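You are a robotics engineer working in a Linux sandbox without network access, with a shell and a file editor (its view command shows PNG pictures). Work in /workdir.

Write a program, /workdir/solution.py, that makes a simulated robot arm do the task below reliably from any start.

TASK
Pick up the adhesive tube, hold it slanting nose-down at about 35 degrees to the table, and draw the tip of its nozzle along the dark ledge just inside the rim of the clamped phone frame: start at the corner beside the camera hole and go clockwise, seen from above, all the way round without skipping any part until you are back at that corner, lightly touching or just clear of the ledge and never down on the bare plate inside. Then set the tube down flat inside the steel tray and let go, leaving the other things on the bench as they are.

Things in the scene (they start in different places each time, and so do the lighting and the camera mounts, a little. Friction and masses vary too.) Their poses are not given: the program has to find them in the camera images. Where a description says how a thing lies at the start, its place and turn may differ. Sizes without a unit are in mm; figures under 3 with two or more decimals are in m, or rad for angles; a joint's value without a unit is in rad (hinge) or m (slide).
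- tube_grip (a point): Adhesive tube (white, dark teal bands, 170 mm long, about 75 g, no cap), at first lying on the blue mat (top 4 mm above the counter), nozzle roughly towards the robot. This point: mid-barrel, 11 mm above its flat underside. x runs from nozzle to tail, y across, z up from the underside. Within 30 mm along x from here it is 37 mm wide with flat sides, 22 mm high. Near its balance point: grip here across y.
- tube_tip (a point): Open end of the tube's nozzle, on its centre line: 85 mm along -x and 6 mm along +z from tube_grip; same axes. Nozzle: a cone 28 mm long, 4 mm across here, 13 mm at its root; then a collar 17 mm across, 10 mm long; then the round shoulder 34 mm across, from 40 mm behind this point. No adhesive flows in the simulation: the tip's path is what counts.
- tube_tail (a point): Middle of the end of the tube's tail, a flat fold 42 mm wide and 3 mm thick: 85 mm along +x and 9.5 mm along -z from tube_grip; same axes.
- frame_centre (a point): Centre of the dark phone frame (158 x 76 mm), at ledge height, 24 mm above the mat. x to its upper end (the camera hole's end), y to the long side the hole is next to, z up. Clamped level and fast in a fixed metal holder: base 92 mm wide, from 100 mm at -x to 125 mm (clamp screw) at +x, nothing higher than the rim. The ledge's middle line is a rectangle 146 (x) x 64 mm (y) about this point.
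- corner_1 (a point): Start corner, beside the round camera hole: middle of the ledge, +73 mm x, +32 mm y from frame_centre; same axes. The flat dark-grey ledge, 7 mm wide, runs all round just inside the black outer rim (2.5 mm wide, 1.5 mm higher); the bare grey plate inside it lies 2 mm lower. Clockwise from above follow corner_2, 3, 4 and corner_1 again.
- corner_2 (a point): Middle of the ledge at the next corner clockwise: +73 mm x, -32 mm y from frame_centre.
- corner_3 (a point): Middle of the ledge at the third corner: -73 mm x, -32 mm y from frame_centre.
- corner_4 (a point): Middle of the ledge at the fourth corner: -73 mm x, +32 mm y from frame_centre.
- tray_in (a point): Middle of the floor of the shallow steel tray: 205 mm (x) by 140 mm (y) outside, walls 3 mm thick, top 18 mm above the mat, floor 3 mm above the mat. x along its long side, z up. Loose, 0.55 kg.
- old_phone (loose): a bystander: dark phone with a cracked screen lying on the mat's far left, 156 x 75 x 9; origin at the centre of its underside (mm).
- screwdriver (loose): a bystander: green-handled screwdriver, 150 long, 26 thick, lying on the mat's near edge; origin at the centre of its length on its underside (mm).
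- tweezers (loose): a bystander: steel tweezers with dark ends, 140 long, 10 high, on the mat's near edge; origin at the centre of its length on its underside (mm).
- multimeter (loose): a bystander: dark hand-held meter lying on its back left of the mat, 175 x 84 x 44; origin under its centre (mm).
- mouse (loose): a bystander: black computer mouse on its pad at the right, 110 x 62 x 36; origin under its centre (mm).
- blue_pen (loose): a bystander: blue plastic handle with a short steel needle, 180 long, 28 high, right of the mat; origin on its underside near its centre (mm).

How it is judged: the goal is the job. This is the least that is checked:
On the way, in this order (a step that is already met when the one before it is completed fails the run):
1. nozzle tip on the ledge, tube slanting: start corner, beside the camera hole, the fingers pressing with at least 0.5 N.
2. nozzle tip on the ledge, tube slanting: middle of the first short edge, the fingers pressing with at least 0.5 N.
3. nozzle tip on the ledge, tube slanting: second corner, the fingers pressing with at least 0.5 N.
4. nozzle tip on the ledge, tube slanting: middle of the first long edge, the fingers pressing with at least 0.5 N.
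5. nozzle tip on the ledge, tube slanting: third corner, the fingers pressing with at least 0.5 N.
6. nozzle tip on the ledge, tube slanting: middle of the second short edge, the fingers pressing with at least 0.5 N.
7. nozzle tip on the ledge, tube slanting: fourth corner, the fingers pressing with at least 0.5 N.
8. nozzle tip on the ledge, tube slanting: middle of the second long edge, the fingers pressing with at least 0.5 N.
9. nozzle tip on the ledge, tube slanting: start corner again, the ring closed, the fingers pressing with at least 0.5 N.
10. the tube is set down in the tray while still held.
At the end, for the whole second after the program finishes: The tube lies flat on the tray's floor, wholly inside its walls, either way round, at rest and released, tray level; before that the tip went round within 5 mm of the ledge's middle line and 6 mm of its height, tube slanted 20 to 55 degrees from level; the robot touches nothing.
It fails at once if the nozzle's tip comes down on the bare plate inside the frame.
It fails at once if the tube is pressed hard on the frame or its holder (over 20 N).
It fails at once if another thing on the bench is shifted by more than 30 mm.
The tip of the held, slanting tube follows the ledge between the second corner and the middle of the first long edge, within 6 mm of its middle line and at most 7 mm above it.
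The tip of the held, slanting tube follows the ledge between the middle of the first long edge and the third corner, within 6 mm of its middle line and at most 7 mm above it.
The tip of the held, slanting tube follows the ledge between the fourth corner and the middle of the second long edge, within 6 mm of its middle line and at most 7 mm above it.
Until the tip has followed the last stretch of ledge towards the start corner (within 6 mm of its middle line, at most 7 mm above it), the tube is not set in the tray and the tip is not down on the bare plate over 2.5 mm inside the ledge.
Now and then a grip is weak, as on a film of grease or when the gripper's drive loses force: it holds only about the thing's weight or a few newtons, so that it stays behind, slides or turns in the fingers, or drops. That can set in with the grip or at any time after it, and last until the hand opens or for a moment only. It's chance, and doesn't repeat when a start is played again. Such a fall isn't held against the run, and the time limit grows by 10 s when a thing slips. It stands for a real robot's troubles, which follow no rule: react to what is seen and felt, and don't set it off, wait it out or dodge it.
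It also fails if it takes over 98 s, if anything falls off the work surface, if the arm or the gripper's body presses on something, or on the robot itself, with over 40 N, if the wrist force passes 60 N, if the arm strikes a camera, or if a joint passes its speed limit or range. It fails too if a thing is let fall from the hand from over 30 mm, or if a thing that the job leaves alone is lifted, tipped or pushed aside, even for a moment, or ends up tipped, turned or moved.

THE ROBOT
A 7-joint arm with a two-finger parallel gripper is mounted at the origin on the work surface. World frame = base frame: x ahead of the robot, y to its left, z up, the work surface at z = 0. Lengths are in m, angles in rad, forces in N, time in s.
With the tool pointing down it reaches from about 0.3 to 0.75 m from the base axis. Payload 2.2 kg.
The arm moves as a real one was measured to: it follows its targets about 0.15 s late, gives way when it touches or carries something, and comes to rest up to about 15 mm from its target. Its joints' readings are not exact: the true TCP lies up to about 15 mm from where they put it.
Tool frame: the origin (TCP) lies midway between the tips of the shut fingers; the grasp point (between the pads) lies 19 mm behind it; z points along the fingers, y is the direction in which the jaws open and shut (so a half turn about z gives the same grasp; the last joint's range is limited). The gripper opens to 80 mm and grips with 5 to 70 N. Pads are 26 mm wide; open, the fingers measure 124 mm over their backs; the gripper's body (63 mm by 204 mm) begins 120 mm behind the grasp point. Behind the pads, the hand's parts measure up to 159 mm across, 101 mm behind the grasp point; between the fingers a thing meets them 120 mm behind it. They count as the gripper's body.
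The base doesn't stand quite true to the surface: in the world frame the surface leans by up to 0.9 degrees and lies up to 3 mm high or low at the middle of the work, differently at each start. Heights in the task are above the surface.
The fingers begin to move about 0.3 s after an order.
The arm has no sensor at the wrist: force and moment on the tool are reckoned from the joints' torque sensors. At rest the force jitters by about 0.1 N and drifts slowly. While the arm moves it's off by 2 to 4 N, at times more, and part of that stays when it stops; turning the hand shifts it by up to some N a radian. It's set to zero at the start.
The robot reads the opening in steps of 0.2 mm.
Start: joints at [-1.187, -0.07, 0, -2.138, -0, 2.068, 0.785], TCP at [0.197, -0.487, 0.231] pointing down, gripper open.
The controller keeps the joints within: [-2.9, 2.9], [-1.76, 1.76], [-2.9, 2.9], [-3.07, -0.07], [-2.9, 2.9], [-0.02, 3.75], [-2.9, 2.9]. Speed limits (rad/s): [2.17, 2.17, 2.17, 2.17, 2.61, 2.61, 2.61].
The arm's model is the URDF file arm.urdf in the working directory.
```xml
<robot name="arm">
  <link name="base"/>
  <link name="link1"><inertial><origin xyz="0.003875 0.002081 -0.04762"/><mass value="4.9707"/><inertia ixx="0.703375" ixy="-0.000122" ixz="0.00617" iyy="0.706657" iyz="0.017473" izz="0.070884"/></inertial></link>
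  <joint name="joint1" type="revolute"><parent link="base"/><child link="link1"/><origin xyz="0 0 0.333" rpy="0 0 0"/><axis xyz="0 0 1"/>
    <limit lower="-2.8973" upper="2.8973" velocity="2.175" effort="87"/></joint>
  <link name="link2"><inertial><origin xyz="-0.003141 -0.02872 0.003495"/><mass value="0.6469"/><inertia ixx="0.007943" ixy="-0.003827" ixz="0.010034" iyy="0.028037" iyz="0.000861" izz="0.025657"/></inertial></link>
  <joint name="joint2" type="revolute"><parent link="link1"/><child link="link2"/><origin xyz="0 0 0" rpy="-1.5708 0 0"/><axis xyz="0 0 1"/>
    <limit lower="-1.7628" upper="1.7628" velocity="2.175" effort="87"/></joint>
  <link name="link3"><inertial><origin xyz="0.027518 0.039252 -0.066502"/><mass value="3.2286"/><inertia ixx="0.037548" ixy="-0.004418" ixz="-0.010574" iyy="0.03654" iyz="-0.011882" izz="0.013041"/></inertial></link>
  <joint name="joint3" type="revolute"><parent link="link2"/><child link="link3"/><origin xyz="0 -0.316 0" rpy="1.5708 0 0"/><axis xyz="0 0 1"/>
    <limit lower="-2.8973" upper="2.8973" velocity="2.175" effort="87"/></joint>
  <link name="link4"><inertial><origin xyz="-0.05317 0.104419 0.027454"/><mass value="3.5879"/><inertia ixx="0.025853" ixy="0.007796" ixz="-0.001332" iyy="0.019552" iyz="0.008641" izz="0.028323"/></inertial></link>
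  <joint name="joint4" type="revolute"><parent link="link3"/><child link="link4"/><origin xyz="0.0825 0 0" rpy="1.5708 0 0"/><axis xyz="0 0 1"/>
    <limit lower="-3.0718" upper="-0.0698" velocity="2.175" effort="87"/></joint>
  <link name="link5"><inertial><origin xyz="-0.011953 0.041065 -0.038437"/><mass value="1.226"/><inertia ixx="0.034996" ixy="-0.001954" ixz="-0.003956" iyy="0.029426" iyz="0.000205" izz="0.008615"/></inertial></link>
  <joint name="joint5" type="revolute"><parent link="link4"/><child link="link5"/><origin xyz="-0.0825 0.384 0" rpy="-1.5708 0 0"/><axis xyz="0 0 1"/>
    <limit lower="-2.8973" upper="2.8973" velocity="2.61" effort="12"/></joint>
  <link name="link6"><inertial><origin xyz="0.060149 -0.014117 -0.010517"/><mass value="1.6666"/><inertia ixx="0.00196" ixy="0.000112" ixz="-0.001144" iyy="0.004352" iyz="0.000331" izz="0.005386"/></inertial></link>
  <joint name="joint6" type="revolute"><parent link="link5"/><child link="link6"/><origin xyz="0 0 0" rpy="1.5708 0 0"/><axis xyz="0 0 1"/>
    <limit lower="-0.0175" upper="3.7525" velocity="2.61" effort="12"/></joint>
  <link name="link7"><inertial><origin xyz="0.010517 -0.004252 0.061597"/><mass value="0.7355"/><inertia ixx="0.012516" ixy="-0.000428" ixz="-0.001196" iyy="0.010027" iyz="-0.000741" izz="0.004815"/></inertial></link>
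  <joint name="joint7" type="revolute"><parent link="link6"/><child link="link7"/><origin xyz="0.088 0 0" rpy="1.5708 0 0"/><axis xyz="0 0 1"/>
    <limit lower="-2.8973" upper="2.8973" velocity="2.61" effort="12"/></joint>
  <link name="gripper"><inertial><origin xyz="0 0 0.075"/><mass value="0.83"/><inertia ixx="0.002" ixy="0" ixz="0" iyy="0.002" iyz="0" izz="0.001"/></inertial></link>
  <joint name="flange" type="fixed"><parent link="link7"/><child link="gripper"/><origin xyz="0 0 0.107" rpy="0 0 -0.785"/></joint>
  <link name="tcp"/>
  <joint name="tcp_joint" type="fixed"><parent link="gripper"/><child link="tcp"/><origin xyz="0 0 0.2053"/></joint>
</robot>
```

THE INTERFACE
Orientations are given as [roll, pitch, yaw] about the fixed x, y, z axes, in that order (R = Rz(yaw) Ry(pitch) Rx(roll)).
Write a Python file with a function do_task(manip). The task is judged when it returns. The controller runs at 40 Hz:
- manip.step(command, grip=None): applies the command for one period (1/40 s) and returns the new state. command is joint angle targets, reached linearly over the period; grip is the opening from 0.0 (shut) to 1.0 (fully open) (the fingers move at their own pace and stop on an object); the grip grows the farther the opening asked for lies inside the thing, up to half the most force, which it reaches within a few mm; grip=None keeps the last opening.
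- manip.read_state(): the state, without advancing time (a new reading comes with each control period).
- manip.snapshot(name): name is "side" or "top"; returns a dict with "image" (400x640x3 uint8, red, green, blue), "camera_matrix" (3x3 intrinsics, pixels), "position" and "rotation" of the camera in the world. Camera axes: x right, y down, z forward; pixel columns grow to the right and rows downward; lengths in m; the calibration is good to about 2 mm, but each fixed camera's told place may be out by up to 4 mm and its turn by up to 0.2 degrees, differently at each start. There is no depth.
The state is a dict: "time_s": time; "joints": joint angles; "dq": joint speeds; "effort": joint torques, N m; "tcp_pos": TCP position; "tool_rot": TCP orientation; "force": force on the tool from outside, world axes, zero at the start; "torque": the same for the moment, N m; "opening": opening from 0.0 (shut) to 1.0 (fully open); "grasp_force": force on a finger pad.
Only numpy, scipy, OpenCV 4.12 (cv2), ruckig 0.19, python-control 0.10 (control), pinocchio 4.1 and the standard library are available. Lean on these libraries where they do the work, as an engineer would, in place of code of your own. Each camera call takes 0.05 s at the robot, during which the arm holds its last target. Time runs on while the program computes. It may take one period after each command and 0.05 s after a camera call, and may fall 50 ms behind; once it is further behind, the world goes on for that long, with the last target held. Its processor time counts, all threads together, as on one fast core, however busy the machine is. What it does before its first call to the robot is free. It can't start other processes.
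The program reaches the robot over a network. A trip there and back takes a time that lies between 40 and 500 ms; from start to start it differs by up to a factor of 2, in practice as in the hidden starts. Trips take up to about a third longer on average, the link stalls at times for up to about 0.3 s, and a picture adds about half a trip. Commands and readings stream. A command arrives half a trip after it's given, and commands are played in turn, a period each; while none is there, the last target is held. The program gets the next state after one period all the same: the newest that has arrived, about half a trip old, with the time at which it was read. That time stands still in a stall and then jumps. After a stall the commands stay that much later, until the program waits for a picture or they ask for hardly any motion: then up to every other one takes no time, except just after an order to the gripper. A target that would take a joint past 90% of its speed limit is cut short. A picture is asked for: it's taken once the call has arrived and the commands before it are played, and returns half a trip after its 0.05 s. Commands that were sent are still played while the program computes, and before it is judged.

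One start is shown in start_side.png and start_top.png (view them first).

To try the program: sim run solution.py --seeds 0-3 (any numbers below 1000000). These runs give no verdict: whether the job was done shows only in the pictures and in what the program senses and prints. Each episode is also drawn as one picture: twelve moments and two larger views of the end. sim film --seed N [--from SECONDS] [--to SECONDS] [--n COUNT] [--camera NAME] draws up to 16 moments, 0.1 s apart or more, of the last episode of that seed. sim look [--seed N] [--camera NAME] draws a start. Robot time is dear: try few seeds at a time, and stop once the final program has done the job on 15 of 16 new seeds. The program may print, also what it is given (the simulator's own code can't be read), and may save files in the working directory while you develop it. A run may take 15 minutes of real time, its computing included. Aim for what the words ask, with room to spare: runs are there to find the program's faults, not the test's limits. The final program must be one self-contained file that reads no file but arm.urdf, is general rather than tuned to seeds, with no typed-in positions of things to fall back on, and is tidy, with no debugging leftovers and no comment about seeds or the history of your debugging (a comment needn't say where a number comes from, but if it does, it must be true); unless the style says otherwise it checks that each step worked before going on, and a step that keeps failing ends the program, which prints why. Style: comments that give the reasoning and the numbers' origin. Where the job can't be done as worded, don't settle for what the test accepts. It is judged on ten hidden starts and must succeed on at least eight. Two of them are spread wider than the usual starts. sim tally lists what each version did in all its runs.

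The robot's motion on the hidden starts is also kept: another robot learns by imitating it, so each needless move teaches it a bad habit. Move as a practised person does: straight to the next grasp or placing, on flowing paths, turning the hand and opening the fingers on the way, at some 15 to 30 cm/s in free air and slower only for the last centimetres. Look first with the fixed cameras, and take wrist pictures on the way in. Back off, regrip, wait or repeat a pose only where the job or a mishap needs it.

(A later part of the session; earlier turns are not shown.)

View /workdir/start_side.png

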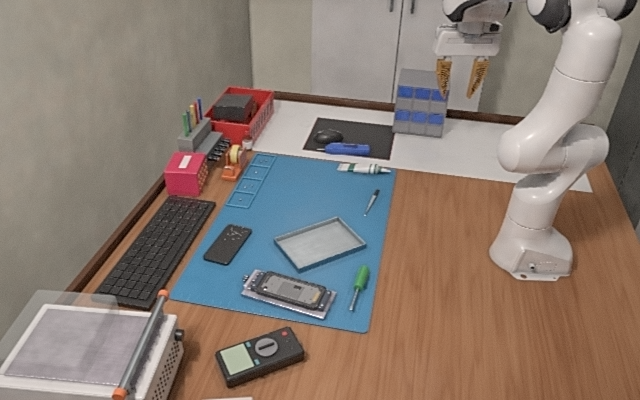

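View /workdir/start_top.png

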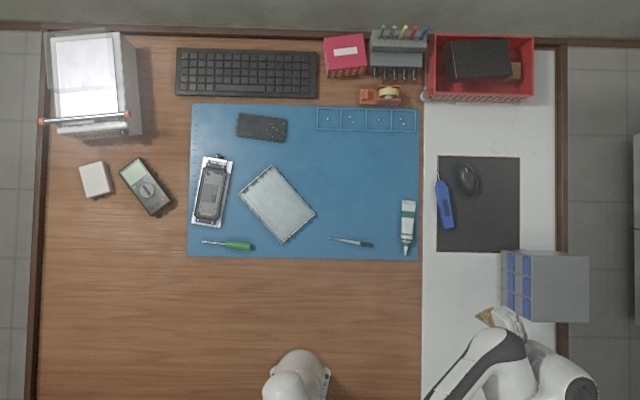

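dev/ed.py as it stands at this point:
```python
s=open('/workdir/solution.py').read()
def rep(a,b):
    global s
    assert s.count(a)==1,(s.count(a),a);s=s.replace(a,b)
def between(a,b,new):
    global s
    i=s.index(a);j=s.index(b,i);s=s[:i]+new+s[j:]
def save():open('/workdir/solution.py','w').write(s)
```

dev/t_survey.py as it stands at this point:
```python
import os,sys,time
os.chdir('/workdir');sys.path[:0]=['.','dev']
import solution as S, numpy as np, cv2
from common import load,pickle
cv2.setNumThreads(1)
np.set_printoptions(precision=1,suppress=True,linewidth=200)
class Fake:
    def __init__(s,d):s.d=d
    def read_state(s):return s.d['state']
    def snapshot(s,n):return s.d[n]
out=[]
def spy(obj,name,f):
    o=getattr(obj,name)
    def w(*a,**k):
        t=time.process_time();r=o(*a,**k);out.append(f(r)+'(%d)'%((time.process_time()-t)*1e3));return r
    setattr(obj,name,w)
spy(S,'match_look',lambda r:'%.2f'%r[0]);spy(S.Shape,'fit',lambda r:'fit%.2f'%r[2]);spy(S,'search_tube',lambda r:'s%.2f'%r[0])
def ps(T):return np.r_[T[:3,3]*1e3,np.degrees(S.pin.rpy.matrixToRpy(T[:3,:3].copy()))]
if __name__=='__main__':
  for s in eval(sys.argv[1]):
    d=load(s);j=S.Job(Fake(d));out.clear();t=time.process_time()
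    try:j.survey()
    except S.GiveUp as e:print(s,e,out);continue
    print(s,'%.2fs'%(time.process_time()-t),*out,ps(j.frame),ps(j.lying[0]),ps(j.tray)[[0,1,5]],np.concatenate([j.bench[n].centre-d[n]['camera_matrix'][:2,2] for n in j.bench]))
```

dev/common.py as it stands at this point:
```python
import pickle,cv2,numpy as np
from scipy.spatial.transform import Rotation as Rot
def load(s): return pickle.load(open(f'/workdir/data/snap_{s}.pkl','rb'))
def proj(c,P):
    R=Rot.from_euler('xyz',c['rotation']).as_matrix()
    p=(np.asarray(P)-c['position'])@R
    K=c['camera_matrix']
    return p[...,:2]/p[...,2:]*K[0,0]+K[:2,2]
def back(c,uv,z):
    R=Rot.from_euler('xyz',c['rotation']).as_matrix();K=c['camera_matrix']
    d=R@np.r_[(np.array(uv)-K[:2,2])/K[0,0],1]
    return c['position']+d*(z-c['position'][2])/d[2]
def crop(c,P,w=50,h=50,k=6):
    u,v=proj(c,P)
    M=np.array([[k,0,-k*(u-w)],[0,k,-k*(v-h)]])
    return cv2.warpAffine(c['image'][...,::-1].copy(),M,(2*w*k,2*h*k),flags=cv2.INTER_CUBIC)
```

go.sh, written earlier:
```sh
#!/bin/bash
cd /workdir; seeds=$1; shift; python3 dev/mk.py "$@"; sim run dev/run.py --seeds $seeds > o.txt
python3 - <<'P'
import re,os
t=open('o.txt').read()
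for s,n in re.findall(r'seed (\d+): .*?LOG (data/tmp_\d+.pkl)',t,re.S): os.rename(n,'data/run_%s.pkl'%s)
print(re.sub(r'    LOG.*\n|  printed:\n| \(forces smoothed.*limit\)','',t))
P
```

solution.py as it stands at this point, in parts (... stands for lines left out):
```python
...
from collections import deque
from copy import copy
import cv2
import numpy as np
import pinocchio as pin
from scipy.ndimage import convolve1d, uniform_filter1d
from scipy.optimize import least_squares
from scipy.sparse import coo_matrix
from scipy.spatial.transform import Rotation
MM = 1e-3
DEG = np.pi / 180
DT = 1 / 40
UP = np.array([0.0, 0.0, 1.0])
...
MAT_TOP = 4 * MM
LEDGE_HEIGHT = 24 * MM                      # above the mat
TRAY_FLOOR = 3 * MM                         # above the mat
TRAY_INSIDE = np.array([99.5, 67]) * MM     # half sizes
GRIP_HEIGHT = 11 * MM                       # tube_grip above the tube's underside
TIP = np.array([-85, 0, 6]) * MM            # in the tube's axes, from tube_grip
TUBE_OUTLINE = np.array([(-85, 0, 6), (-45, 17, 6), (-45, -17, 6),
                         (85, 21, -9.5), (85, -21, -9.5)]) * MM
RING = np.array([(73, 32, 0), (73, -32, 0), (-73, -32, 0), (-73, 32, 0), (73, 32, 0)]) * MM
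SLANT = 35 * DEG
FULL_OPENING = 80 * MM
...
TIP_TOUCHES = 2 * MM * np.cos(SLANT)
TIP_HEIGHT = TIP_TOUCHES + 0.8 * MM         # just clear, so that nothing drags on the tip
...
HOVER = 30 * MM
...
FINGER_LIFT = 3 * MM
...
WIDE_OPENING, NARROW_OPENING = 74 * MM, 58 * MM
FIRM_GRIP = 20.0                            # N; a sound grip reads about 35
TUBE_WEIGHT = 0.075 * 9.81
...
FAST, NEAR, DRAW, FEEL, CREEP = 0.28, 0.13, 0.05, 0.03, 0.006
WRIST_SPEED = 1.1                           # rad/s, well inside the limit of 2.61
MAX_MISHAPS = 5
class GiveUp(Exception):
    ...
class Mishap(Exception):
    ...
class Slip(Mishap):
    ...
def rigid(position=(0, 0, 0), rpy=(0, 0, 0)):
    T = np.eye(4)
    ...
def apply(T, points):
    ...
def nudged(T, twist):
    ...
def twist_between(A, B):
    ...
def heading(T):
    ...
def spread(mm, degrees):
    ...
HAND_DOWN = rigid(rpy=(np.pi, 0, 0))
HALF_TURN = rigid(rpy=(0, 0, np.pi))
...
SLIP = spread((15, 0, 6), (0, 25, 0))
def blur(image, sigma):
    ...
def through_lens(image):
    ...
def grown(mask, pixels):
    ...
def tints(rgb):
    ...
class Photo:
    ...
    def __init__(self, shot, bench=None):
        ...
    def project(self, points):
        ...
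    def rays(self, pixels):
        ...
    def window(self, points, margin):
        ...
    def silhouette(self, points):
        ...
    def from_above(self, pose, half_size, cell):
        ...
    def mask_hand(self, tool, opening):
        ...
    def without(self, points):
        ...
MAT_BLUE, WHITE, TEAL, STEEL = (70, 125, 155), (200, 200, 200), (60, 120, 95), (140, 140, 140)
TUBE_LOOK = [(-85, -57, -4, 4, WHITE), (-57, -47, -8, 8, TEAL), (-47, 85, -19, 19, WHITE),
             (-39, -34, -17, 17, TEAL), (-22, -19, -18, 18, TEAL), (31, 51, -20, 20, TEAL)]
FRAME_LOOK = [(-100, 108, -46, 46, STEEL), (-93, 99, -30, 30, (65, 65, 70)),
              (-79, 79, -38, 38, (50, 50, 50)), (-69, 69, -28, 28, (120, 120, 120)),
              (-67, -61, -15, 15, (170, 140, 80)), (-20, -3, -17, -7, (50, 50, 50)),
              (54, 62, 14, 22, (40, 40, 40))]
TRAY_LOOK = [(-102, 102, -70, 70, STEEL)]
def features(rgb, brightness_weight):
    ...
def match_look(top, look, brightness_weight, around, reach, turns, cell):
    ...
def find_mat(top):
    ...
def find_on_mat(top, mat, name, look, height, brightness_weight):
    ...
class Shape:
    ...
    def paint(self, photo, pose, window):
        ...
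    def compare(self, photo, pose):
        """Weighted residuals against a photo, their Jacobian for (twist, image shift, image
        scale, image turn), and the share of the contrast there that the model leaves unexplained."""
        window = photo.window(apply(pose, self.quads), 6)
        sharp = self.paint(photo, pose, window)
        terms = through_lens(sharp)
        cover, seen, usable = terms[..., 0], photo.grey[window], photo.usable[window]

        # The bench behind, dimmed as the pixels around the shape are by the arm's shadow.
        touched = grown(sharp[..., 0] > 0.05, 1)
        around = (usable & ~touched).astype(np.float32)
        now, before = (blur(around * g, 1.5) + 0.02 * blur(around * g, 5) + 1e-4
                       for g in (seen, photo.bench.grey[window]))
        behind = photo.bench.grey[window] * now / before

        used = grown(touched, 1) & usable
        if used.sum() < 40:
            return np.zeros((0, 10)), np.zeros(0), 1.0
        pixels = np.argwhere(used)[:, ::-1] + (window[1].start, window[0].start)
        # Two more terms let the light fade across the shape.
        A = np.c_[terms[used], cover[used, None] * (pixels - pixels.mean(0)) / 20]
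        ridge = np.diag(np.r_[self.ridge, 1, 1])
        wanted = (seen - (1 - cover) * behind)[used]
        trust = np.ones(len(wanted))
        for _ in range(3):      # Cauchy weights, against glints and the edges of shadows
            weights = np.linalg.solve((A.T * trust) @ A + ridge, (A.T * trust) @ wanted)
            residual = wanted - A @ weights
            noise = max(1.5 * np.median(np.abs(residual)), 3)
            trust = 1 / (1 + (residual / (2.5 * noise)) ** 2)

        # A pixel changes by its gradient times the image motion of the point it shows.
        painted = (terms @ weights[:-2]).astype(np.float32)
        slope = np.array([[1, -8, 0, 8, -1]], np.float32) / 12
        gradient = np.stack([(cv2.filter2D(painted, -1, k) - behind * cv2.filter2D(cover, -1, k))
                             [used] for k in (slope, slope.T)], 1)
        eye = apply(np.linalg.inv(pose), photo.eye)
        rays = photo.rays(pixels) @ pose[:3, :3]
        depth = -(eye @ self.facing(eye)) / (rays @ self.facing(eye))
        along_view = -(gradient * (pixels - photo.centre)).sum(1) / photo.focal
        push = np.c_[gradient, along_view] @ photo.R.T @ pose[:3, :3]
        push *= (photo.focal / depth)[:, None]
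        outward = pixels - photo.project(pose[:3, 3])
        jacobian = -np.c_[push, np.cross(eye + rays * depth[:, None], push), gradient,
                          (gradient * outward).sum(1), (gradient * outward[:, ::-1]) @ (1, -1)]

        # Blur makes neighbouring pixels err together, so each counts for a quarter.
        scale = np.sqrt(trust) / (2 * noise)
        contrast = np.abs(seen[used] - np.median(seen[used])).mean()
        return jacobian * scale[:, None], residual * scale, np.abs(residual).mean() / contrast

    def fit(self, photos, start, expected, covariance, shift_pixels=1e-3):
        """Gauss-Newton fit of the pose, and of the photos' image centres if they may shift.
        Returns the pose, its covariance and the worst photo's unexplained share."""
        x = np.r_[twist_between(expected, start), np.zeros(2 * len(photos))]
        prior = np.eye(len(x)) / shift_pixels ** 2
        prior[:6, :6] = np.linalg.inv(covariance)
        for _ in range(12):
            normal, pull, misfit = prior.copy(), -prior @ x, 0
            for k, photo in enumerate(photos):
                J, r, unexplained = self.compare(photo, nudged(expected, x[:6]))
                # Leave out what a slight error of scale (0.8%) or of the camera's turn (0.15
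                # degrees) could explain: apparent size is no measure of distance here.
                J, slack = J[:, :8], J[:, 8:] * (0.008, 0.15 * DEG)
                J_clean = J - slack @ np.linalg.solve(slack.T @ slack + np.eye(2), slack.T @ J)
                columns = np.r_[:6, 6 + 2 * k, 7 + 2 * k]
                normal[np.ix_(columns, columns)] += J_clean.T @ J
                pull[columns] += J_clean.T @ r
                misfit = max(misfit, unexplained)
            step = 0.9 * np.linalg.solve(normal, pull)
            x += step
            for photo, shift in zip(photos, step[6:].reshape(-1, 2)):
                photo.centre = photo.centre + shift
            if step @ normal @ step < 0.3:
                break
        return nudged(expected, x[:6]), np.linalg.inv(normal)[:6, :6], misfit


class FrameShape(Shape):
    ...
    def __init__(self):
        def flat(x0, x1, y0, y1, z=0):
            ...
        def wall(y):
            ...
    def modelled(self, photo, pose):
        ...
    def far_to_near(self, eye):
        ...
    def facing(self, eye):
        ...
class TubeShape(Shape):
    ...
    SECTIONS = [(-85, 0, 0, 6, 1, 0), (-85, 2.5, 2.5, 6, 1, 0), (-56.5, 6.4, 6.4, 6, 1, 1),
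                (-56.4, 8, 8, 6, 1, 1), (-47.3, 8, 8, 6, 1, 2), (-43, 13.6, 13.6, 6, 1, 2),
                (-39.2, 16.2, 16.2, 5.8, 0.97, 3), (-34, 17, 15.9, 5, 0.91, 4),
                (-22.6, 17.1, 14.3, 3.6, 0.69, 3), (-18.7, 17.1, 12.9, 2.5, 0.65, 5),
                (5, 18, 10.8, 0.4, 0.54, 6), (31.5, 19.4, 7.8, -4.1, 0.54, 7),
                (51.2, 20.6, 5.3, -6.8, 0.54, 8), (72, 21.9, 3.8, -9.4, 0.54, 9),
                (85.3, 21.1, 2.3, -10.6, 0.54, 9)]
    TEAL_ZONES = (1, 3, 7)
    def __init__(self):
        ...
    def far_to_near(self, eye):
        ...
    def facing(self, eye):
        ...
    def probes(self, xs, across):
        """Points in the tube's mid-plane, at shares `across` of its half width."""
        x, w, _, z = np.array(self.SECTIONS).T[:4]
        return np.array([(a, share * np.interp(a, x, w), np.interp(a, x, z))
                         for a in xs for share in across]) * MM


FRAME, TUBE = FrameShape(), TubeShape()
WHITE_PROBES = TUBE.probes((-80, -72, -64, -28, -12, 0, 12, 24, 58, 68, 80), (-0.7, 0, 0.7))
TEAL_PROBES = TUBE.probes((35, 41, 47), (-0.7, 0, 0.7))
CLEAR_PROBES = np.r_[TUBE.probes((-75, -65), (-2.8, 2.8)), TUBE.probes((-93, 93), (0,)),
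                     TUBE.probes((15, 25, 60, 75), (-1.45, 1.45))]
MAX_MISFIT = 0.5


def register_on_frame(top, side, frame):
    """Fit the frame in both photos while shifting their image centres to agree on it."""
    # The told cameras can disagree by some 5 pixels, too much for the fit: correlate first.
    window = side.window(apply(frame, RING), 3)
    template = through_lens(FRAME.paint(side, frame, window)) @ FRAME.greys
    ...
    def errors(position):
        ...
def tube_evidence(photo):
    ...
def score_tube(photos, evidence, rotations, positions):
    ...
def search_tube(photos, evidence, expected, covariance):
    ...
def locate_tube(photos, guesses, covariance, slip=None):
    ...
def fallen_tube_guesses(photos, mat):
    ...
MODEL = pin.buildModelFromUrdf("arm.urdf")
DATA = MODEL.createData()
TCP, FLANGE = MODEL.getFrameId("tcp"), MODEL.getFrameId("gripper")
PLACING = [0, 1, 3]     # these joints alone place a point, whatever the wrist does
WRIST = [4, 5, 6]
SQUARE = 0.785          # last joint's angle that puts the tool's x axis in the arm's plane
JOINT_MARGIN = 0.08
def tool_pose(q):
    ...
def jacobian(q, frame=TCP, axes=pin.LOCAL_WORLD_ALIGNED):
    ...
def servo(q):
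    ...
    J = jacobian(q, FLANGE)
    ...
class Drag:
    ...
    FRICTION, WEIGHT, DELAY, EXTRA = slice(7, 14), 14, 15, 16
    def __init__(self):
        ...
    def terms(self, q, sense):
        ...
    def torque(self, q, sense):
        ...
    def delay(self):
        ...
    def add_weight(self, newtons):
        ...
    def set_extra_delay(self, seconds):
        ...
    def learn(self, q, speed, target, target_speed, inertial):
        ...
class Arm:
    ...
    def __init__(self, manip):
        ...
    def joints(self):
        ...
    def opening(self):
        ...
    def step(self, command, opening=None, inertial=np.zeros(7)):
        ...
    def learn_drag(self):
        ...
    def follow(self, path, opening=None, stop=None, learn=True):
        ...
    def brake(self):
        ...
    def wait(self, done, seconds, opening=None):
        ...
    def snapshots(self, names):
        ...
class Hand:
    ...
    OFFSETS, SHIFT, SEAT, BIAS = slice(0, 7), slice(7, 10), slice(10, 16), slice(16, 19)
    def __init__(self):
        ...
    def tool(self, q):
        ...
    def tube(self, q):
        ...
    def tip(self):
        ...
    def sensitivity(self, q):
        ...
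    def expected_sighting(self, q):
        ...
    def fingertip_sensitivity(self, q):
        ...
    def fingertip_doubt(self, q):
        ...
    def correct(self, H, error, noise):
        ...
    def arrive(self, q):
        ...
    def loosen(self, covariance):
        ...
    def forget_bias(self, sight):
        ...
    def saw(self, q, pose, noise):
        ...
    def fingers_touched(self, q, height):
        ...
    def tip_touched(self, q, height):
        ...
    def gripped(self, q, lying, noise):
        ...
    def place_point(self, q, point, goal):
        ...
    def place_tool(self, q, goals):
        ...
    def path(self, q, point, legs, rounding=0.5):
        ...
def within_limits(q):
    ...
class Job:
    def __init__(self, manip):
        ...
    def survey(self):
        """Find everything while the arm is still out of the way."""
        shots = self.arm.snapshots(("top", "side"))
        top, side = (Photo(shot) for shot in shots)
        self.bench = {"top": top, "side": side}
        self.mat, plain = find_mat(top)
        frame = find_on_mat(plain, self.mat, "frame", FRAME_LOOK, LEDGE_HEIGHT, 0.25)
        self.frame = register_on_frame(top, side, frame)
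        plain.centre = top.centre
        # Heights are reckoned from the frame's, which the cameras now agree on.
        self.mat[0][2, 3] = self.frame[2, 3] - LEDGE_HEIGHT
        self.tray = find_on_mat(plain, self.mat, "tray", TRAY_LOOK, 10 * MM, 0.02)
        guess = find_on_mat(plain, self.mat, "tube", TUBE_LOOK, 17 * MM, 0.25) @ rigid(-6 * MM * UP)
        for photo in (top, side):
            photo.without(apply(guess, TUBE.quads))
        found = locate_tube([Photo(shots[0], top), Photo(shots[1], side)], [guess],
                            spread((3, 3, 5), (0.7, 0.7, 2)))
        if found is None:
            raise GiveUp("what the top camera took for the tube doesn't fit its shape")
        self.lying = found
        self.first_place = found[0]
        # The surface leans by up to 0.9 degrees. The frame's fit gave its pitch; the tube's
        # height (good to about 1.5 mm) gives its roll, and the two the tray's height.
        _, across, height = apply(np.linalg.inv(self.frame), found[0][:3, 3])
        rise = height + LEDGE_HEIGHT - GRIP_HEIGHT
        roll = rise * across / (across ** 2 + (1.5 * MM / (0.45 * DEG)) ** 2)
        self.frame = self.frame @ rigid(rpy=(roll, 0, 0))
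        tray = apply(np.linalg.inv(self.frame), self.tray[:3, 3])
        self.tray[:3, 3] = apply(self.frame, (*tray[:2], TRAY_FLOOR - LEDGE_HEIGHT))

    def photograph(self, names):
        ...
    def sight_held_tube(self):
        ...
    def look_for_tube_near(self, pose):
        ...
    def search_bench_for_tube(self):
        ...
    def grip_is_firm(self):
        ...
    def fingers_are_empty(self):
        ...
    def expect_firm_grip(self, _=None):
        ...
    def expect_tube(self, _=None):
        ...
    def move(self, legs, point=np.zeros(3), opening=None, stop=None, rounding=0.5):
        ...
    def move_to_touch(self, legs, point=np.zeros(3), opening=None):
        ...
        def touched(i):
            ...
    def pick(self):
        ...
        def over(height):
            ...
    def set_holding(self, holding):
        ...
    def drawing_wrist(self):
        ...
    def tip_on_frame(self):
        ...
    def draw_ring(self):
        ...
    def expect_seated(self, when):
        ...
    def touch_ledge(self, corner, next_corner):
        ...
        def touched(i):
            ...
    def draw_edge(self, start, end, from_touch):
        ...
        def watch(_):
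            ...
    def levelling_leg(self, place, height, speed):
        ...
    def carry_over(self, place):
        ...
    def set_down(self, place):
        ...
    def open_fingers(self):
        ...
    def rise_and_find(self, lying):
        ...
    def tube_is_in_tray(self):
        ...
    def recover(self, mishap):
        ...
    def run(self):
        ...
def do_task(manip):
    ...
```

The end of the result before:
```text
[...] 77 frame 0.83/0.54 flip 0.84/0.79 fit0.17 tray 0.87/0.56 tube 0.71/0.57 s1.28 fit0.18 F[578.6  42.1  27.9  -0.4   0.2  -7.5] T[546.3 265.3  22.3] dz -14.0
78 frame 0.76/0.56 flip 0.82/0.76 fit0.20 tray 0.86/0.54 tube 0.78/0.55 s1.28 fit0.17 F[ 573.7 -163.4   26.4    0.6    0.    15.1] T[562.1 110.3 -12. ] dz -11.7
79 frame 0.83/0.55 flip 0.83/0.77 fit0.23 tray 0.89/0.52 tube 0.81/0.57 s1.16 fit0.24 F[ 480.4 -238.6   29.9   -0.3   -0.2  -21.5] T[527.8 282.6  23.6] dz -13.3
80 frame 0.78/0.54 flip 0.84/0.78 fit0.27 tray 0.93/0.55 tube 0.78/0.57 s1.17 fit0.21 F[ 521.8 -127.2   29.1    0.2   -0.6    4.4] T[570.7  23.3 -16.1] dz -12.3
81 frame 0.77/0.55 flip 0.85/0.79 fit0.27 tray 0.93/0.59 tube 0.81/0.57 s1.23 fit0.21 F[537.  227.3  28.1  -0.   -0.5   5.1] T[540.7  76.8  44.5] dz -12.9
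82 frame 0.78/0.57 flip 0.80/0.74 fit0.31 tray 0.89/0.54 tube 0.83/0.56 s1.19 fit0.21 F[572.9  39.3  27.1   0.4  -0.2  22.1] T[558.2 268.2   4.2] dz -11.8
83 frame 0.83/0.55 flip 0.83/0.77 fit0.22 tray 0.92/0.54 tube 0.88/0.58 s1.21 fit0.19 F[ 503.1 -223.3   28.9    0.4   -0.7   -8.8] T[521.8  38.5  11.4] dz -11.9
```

```bash
cd /workdir; python3 - <<'E'
import sys;sys.path.insert(0,'dev')
from ed import *
rep('''                          (gradient * outward).sum(1), (gradient * outward[:, ::-1]) @ (1, -1)]''','''                          (gradient * outward).sum(1)]''')
rep("np.zeros((0, 10))","np.zeros((0, 9))")
between('        """Weighted residuals against','        window = photo.window(apply(pose, self.quads), 6)','''        """Weighted residuals against a photo, their Jacobian for (twist, image shift, image
        scale), and the share of the contrast there that the model leaves unexplained."""
''')
between("                # Leave out what a slight","                columns =",'''                # Apparent size is no measure of distance here, as blur alone changes it by
                # up to 1%: leave out what such a change of scale could explain.
                J, by_scale = J[:, :8], 0.008 * J[:, 8]
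                J_clean = J - np.outer(by_scale, by_scale @ J) / (by_scale @ by_scale + 1)
''')
rep("MAX_MISFIT = 0.5\n","MAX_MISFIT = 0.6        # sound fits leave 0.15 to 0.45 unexplained\n")
rep('''        guess = find_on_mat(plain, self.mat, "tube", TUBE_LOOK, 17 * MM, 0.25) @ rigid(-6 * MM * UP)
''','''        # Shiny edges of these two could pass for the tube, so they are covered first.
        for pose, x, y in ((self.frame, 105, 48), (self.tray, 105, 72)):
            outline = np.array([(x, y, 0), (x, -y, 0), (-x, -y, 0), (-x, y, 0)]) * MM
            plain.rgb[plain.silhouette(apply(pose, outline))] = plain.rgb[0, 0]
        guess = find_on_mat(plain, self.mat, "tube", TUBE_LOOK, 17 * MM, 0.25) @ rigid(-6 * MM * UP)
''')
save()
E
export OMP_NUM_THREADS=1 OPENBLAS_NUM_THREADS=1; python3 - <<'E'
import sys;sys.path.insert(0,'dev')
from t_survey import *
np.set_printoptions(precision=2)
for s in (0,5,7,10,13,1,3,15,65,77):
    d=load(s);j=S.Job(Fake(d));out.clear();j.survey();ph=[S.Photo(d[n],j.bench[n]) for n in j.bench];o=list(out)
    for p in ph:p.usable=S.FRAME.modelled(p,j.frame)
    r=S.FRAME.fit(ph[:1],j.frame,j.frame,S.spread((.01,)*3,(.01,.01,3)),5)
    print(s,ps(j.frame)[3:],'top-only yaw %.2f'%ps(r[0])[5],'tube',ps(j.lying[0])[3:],o[5])
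E
cat > dev/slip.py <<'E'

class _Wrap:
    """Development only: emulate grip troubles by overriding the finger order."""
    def __init__(s,m):s.m=m;s.t=None;s.n=0;s.g=1;s.plan=None;s.over=False;s.k=0
    def read_state(s):return s.fix(s.m.read_state())
    def snapshot(s,n):
        r=s.m.snapshot(n)
        if s.plan is None:
            seed=_p.load(open('data/known2.pkl','rb'))[int(r['position'][0]*1e7)];s.plan=_p.load(open('data/plan.pkl','rb'))[seed];print('PLAN',s.plan)
        return r
    def fix(s,r):
        if s.t is not None and not s.over and r['opening']>.4:r=dict(r,grasp_force=35.,opening=min(r['opening'],.47))
        return r
    def step(s,c,g=None):
        if g is not None:s.g=g
        edge,after,opening,dur=s.plan
        if s.t is None and _JOB.holding and _JOB.edges_done==edge:
            s.k+=1
            if s.k>after:s.t=0
        if s.t is not None and not s.over:
            s.t+=1
            if s.t>dur+20 or s.g>0:s.over=True
            return s.fix(s.m.step(c,opening/80 if s.t<=dur and s.g==0 else s.g))
        return s.m.step(c,g)
E
python3 - <<'E'
import sys;sys.path.insert(0,'dev')
from common import *
pickle.dump({int(load(s)['top']['position'][0]*1e7):s for s in range(84)},open('data/known2.pkl','wb'))
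pickle.dump({12:(1,50,42,14),13:(0,35,42,14),14:(2,15,37.0,16),15:(4,30,42,14),16:(0,0,38,14),17:(3,95,36.8,400)},open('data/plan.pkl','wb'))
E
dev/go.sh 12-17 slip
```

```text
0 [  0.44   0.14 -22.17] top-only yaw -22.31 tube [  1.13   0.26 -37.09] 0.85(178)
5 [ 0.66  0.   -9.8 ] top-only yaw -9.86 tube [  0.36  -0.19 -19.54] 0.85(183)
7 [  0.4   -0.31 -12.45] top-only yaw -12.44 tube [-0.03 -0.45  0.82] 0.78(151)
10 [  0.15   0.61 -16.27] top-only yaw -16.34 tube [  0.03   0.67 -16.41] 0.84(142)
13 [  0.24   0.49 -10.81] top-only yaw -10.82 tube [-0.16  0.37 31.25] 0.83(150)
1 [ 0.23  0.31 20.59] top-only yaw 20.60 tube [-0.03  0.41 15.26] 0.79(135)
3 [-0.05 -0.78  3.64] top-only yaw 3.66 tube [ 0.02 -0.97 22.71] 0.82(189)
15 [  0.4    0.07 -20.71] top-only yaw -20.71 tube [-0.09 -0.4  33.52] 0.70(161)
65 [ -0.02  -0.12 -12.24] top-only yaw -12.29 tube [-0.02  0.59 -6.67] 0.77(140)
77 [-0.38  0.34 -7.48] top-only yaw -7.49 tube [-0.16  0.56 22.4 ] 0.71(135)
seed 12: ran (51.3 s, 1.31 s of it while the program computed)
  peaks: {'wrist_N': 11.86, 'joint_speed': 0.52}
    PLAN (1, 50, 42, 14)
    the tip met the ledge +1.5 mm from where the cameras put it
    edge 1: tip 2.0 mm from the corner, 2.6 mm above the ledge
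    15.8 s: the grip gave way
    26.1 s: the fingers missed the barrel
    32.1 s: the fingers missed the barrel
    37.9 s: the fingers missed the barrel
    43.8 s: the fingers missed the barrel
    49.8 s: the fingers missed the barrel
    stopped: more than 5 mishaps, the last: the fingers missed the barrel
seed 13: ran (40.1 s, 1.39 s of it while the program computed)
  peaks: {'wrist_N': 10.74, 'joint_speed': 0.56}
    PLAN (0, 35, 42, 14)
    7.3 s: the grip gave way
    the tip met the ledge +1.5 mm from where the cameras put it
    edge 1: tip 1.3 mm from the corner, 2.8 mm above the ledge
    edge 2: tip 0.8 mm from the corner, 3.9 mm above the ledge
    edge 3: tip 0.3 mm from the corner, 2.2 mm above the ledge
    edge 4: tip 0.9 mm from the corner, 1.9 mm above the ledge
    the tube lies 11 mm from the tray's nearest wall
    done
seed 14: ran (24.26 s, 1.26 s of it while the program computed)
  peaks: {'wrist_N': 9.25, 'joint_speed': 0.45}
    PLAN (2, 15, 37.0, 16)
    the tip met the ledge +1.4 mm from where the cameras put it
    edge 1: tip 1.2 mm from the corner, 3.2 mm above the ledge
    edge 2: tip 0.4 mm from the corner, 2.2 mm above the ledge
    18.9 s: the grip gave way
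    stopped: the tube fell and can't be found
seed 15: ran (40.83 s, 1.59 s of it while the program computed)
  peaks: {'wrist_N': 17.36, 'joint_speed': 0.54}
    PLAN (4, 30, 42, 14)
    the tip met the ledge +1.3 mm from where the cameras put it
    edge 1: tip 2.0 mm from the corner, 2.9 mm above the ledge
    edge 2: tip 1.0 mm from the corner, 2.8 mm above the ledge
    edge 3: tip 0.8 mm from the corner, 1.5 mm above the ledge
    edge 4: tip 0.6 mm from the corner, 3.6 mm above the ledge
    25.6 s: the tube fell
    the tube is hard to see
    the tube lies 13 mm from the tray's nearest wall
    done
seed 16: ran (37.65 s, 1.35 s of it while the program computed)
  peaks: {'wrist_N': 8.94, 'joint_speed': 0.52}
    PLAN (0, 0, 38, 14)
    6.6 s: the grip gave way
    the tip met the ledge -1.1 mm from where the cameras put it
    edge 1: tip 0.8 mm from the corner, 2.7 mm above the ledge
    edge 2: tip 1.2 mm from the corner, 3.2 mm above the ledge
    edge 3: tip 0.4 mm from the corner, 1.9 mm above the ledge
    edge 4: tip 1.2 mm from the corner, 1.7 mm above the ledge
    the tube lies 13 mm from the tray's nearest wall
    done
seed 17: ran (30.02 s, 1.02 s of it while the program computed)
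  peaks: {'wrist_N': 10.59, 'joint_speed': 0.43}
    PLAN (3, 95, 36.8, 400)
    the tip met the ledge +2.5 mm from where the cameras put it
    edge 1: tip 0.5 mm from the corner, 2.3 mm above the ledge
    edge 2: tip 0.4 mm from the corner, 2.6 mm above the ledge
    edge 3: tip 0.5 mm from the corner, 3.0 mm above the ledge
    edge 4: tip 0.4 mm from the corner, 2.4 mm above the ledge
    the tube lies 12 mm from the tray's nearest wall
    done
seed 12 drawn, picture: /workdir/pics/film_110_12.png
seed 13 drawn, picture: /workdir/pics/film_110_13.png
seed 14 drawn, picture: /workdir/pics/film_110_14.png
seed 15 drawn, picture: /workdir/pics/film_110_15.png
seed 16 drawn, picture: /workdir/pics/film_110_16.png
seed 17 drawn, picture: /workdir/pics/film_110_17.png
6 run
```

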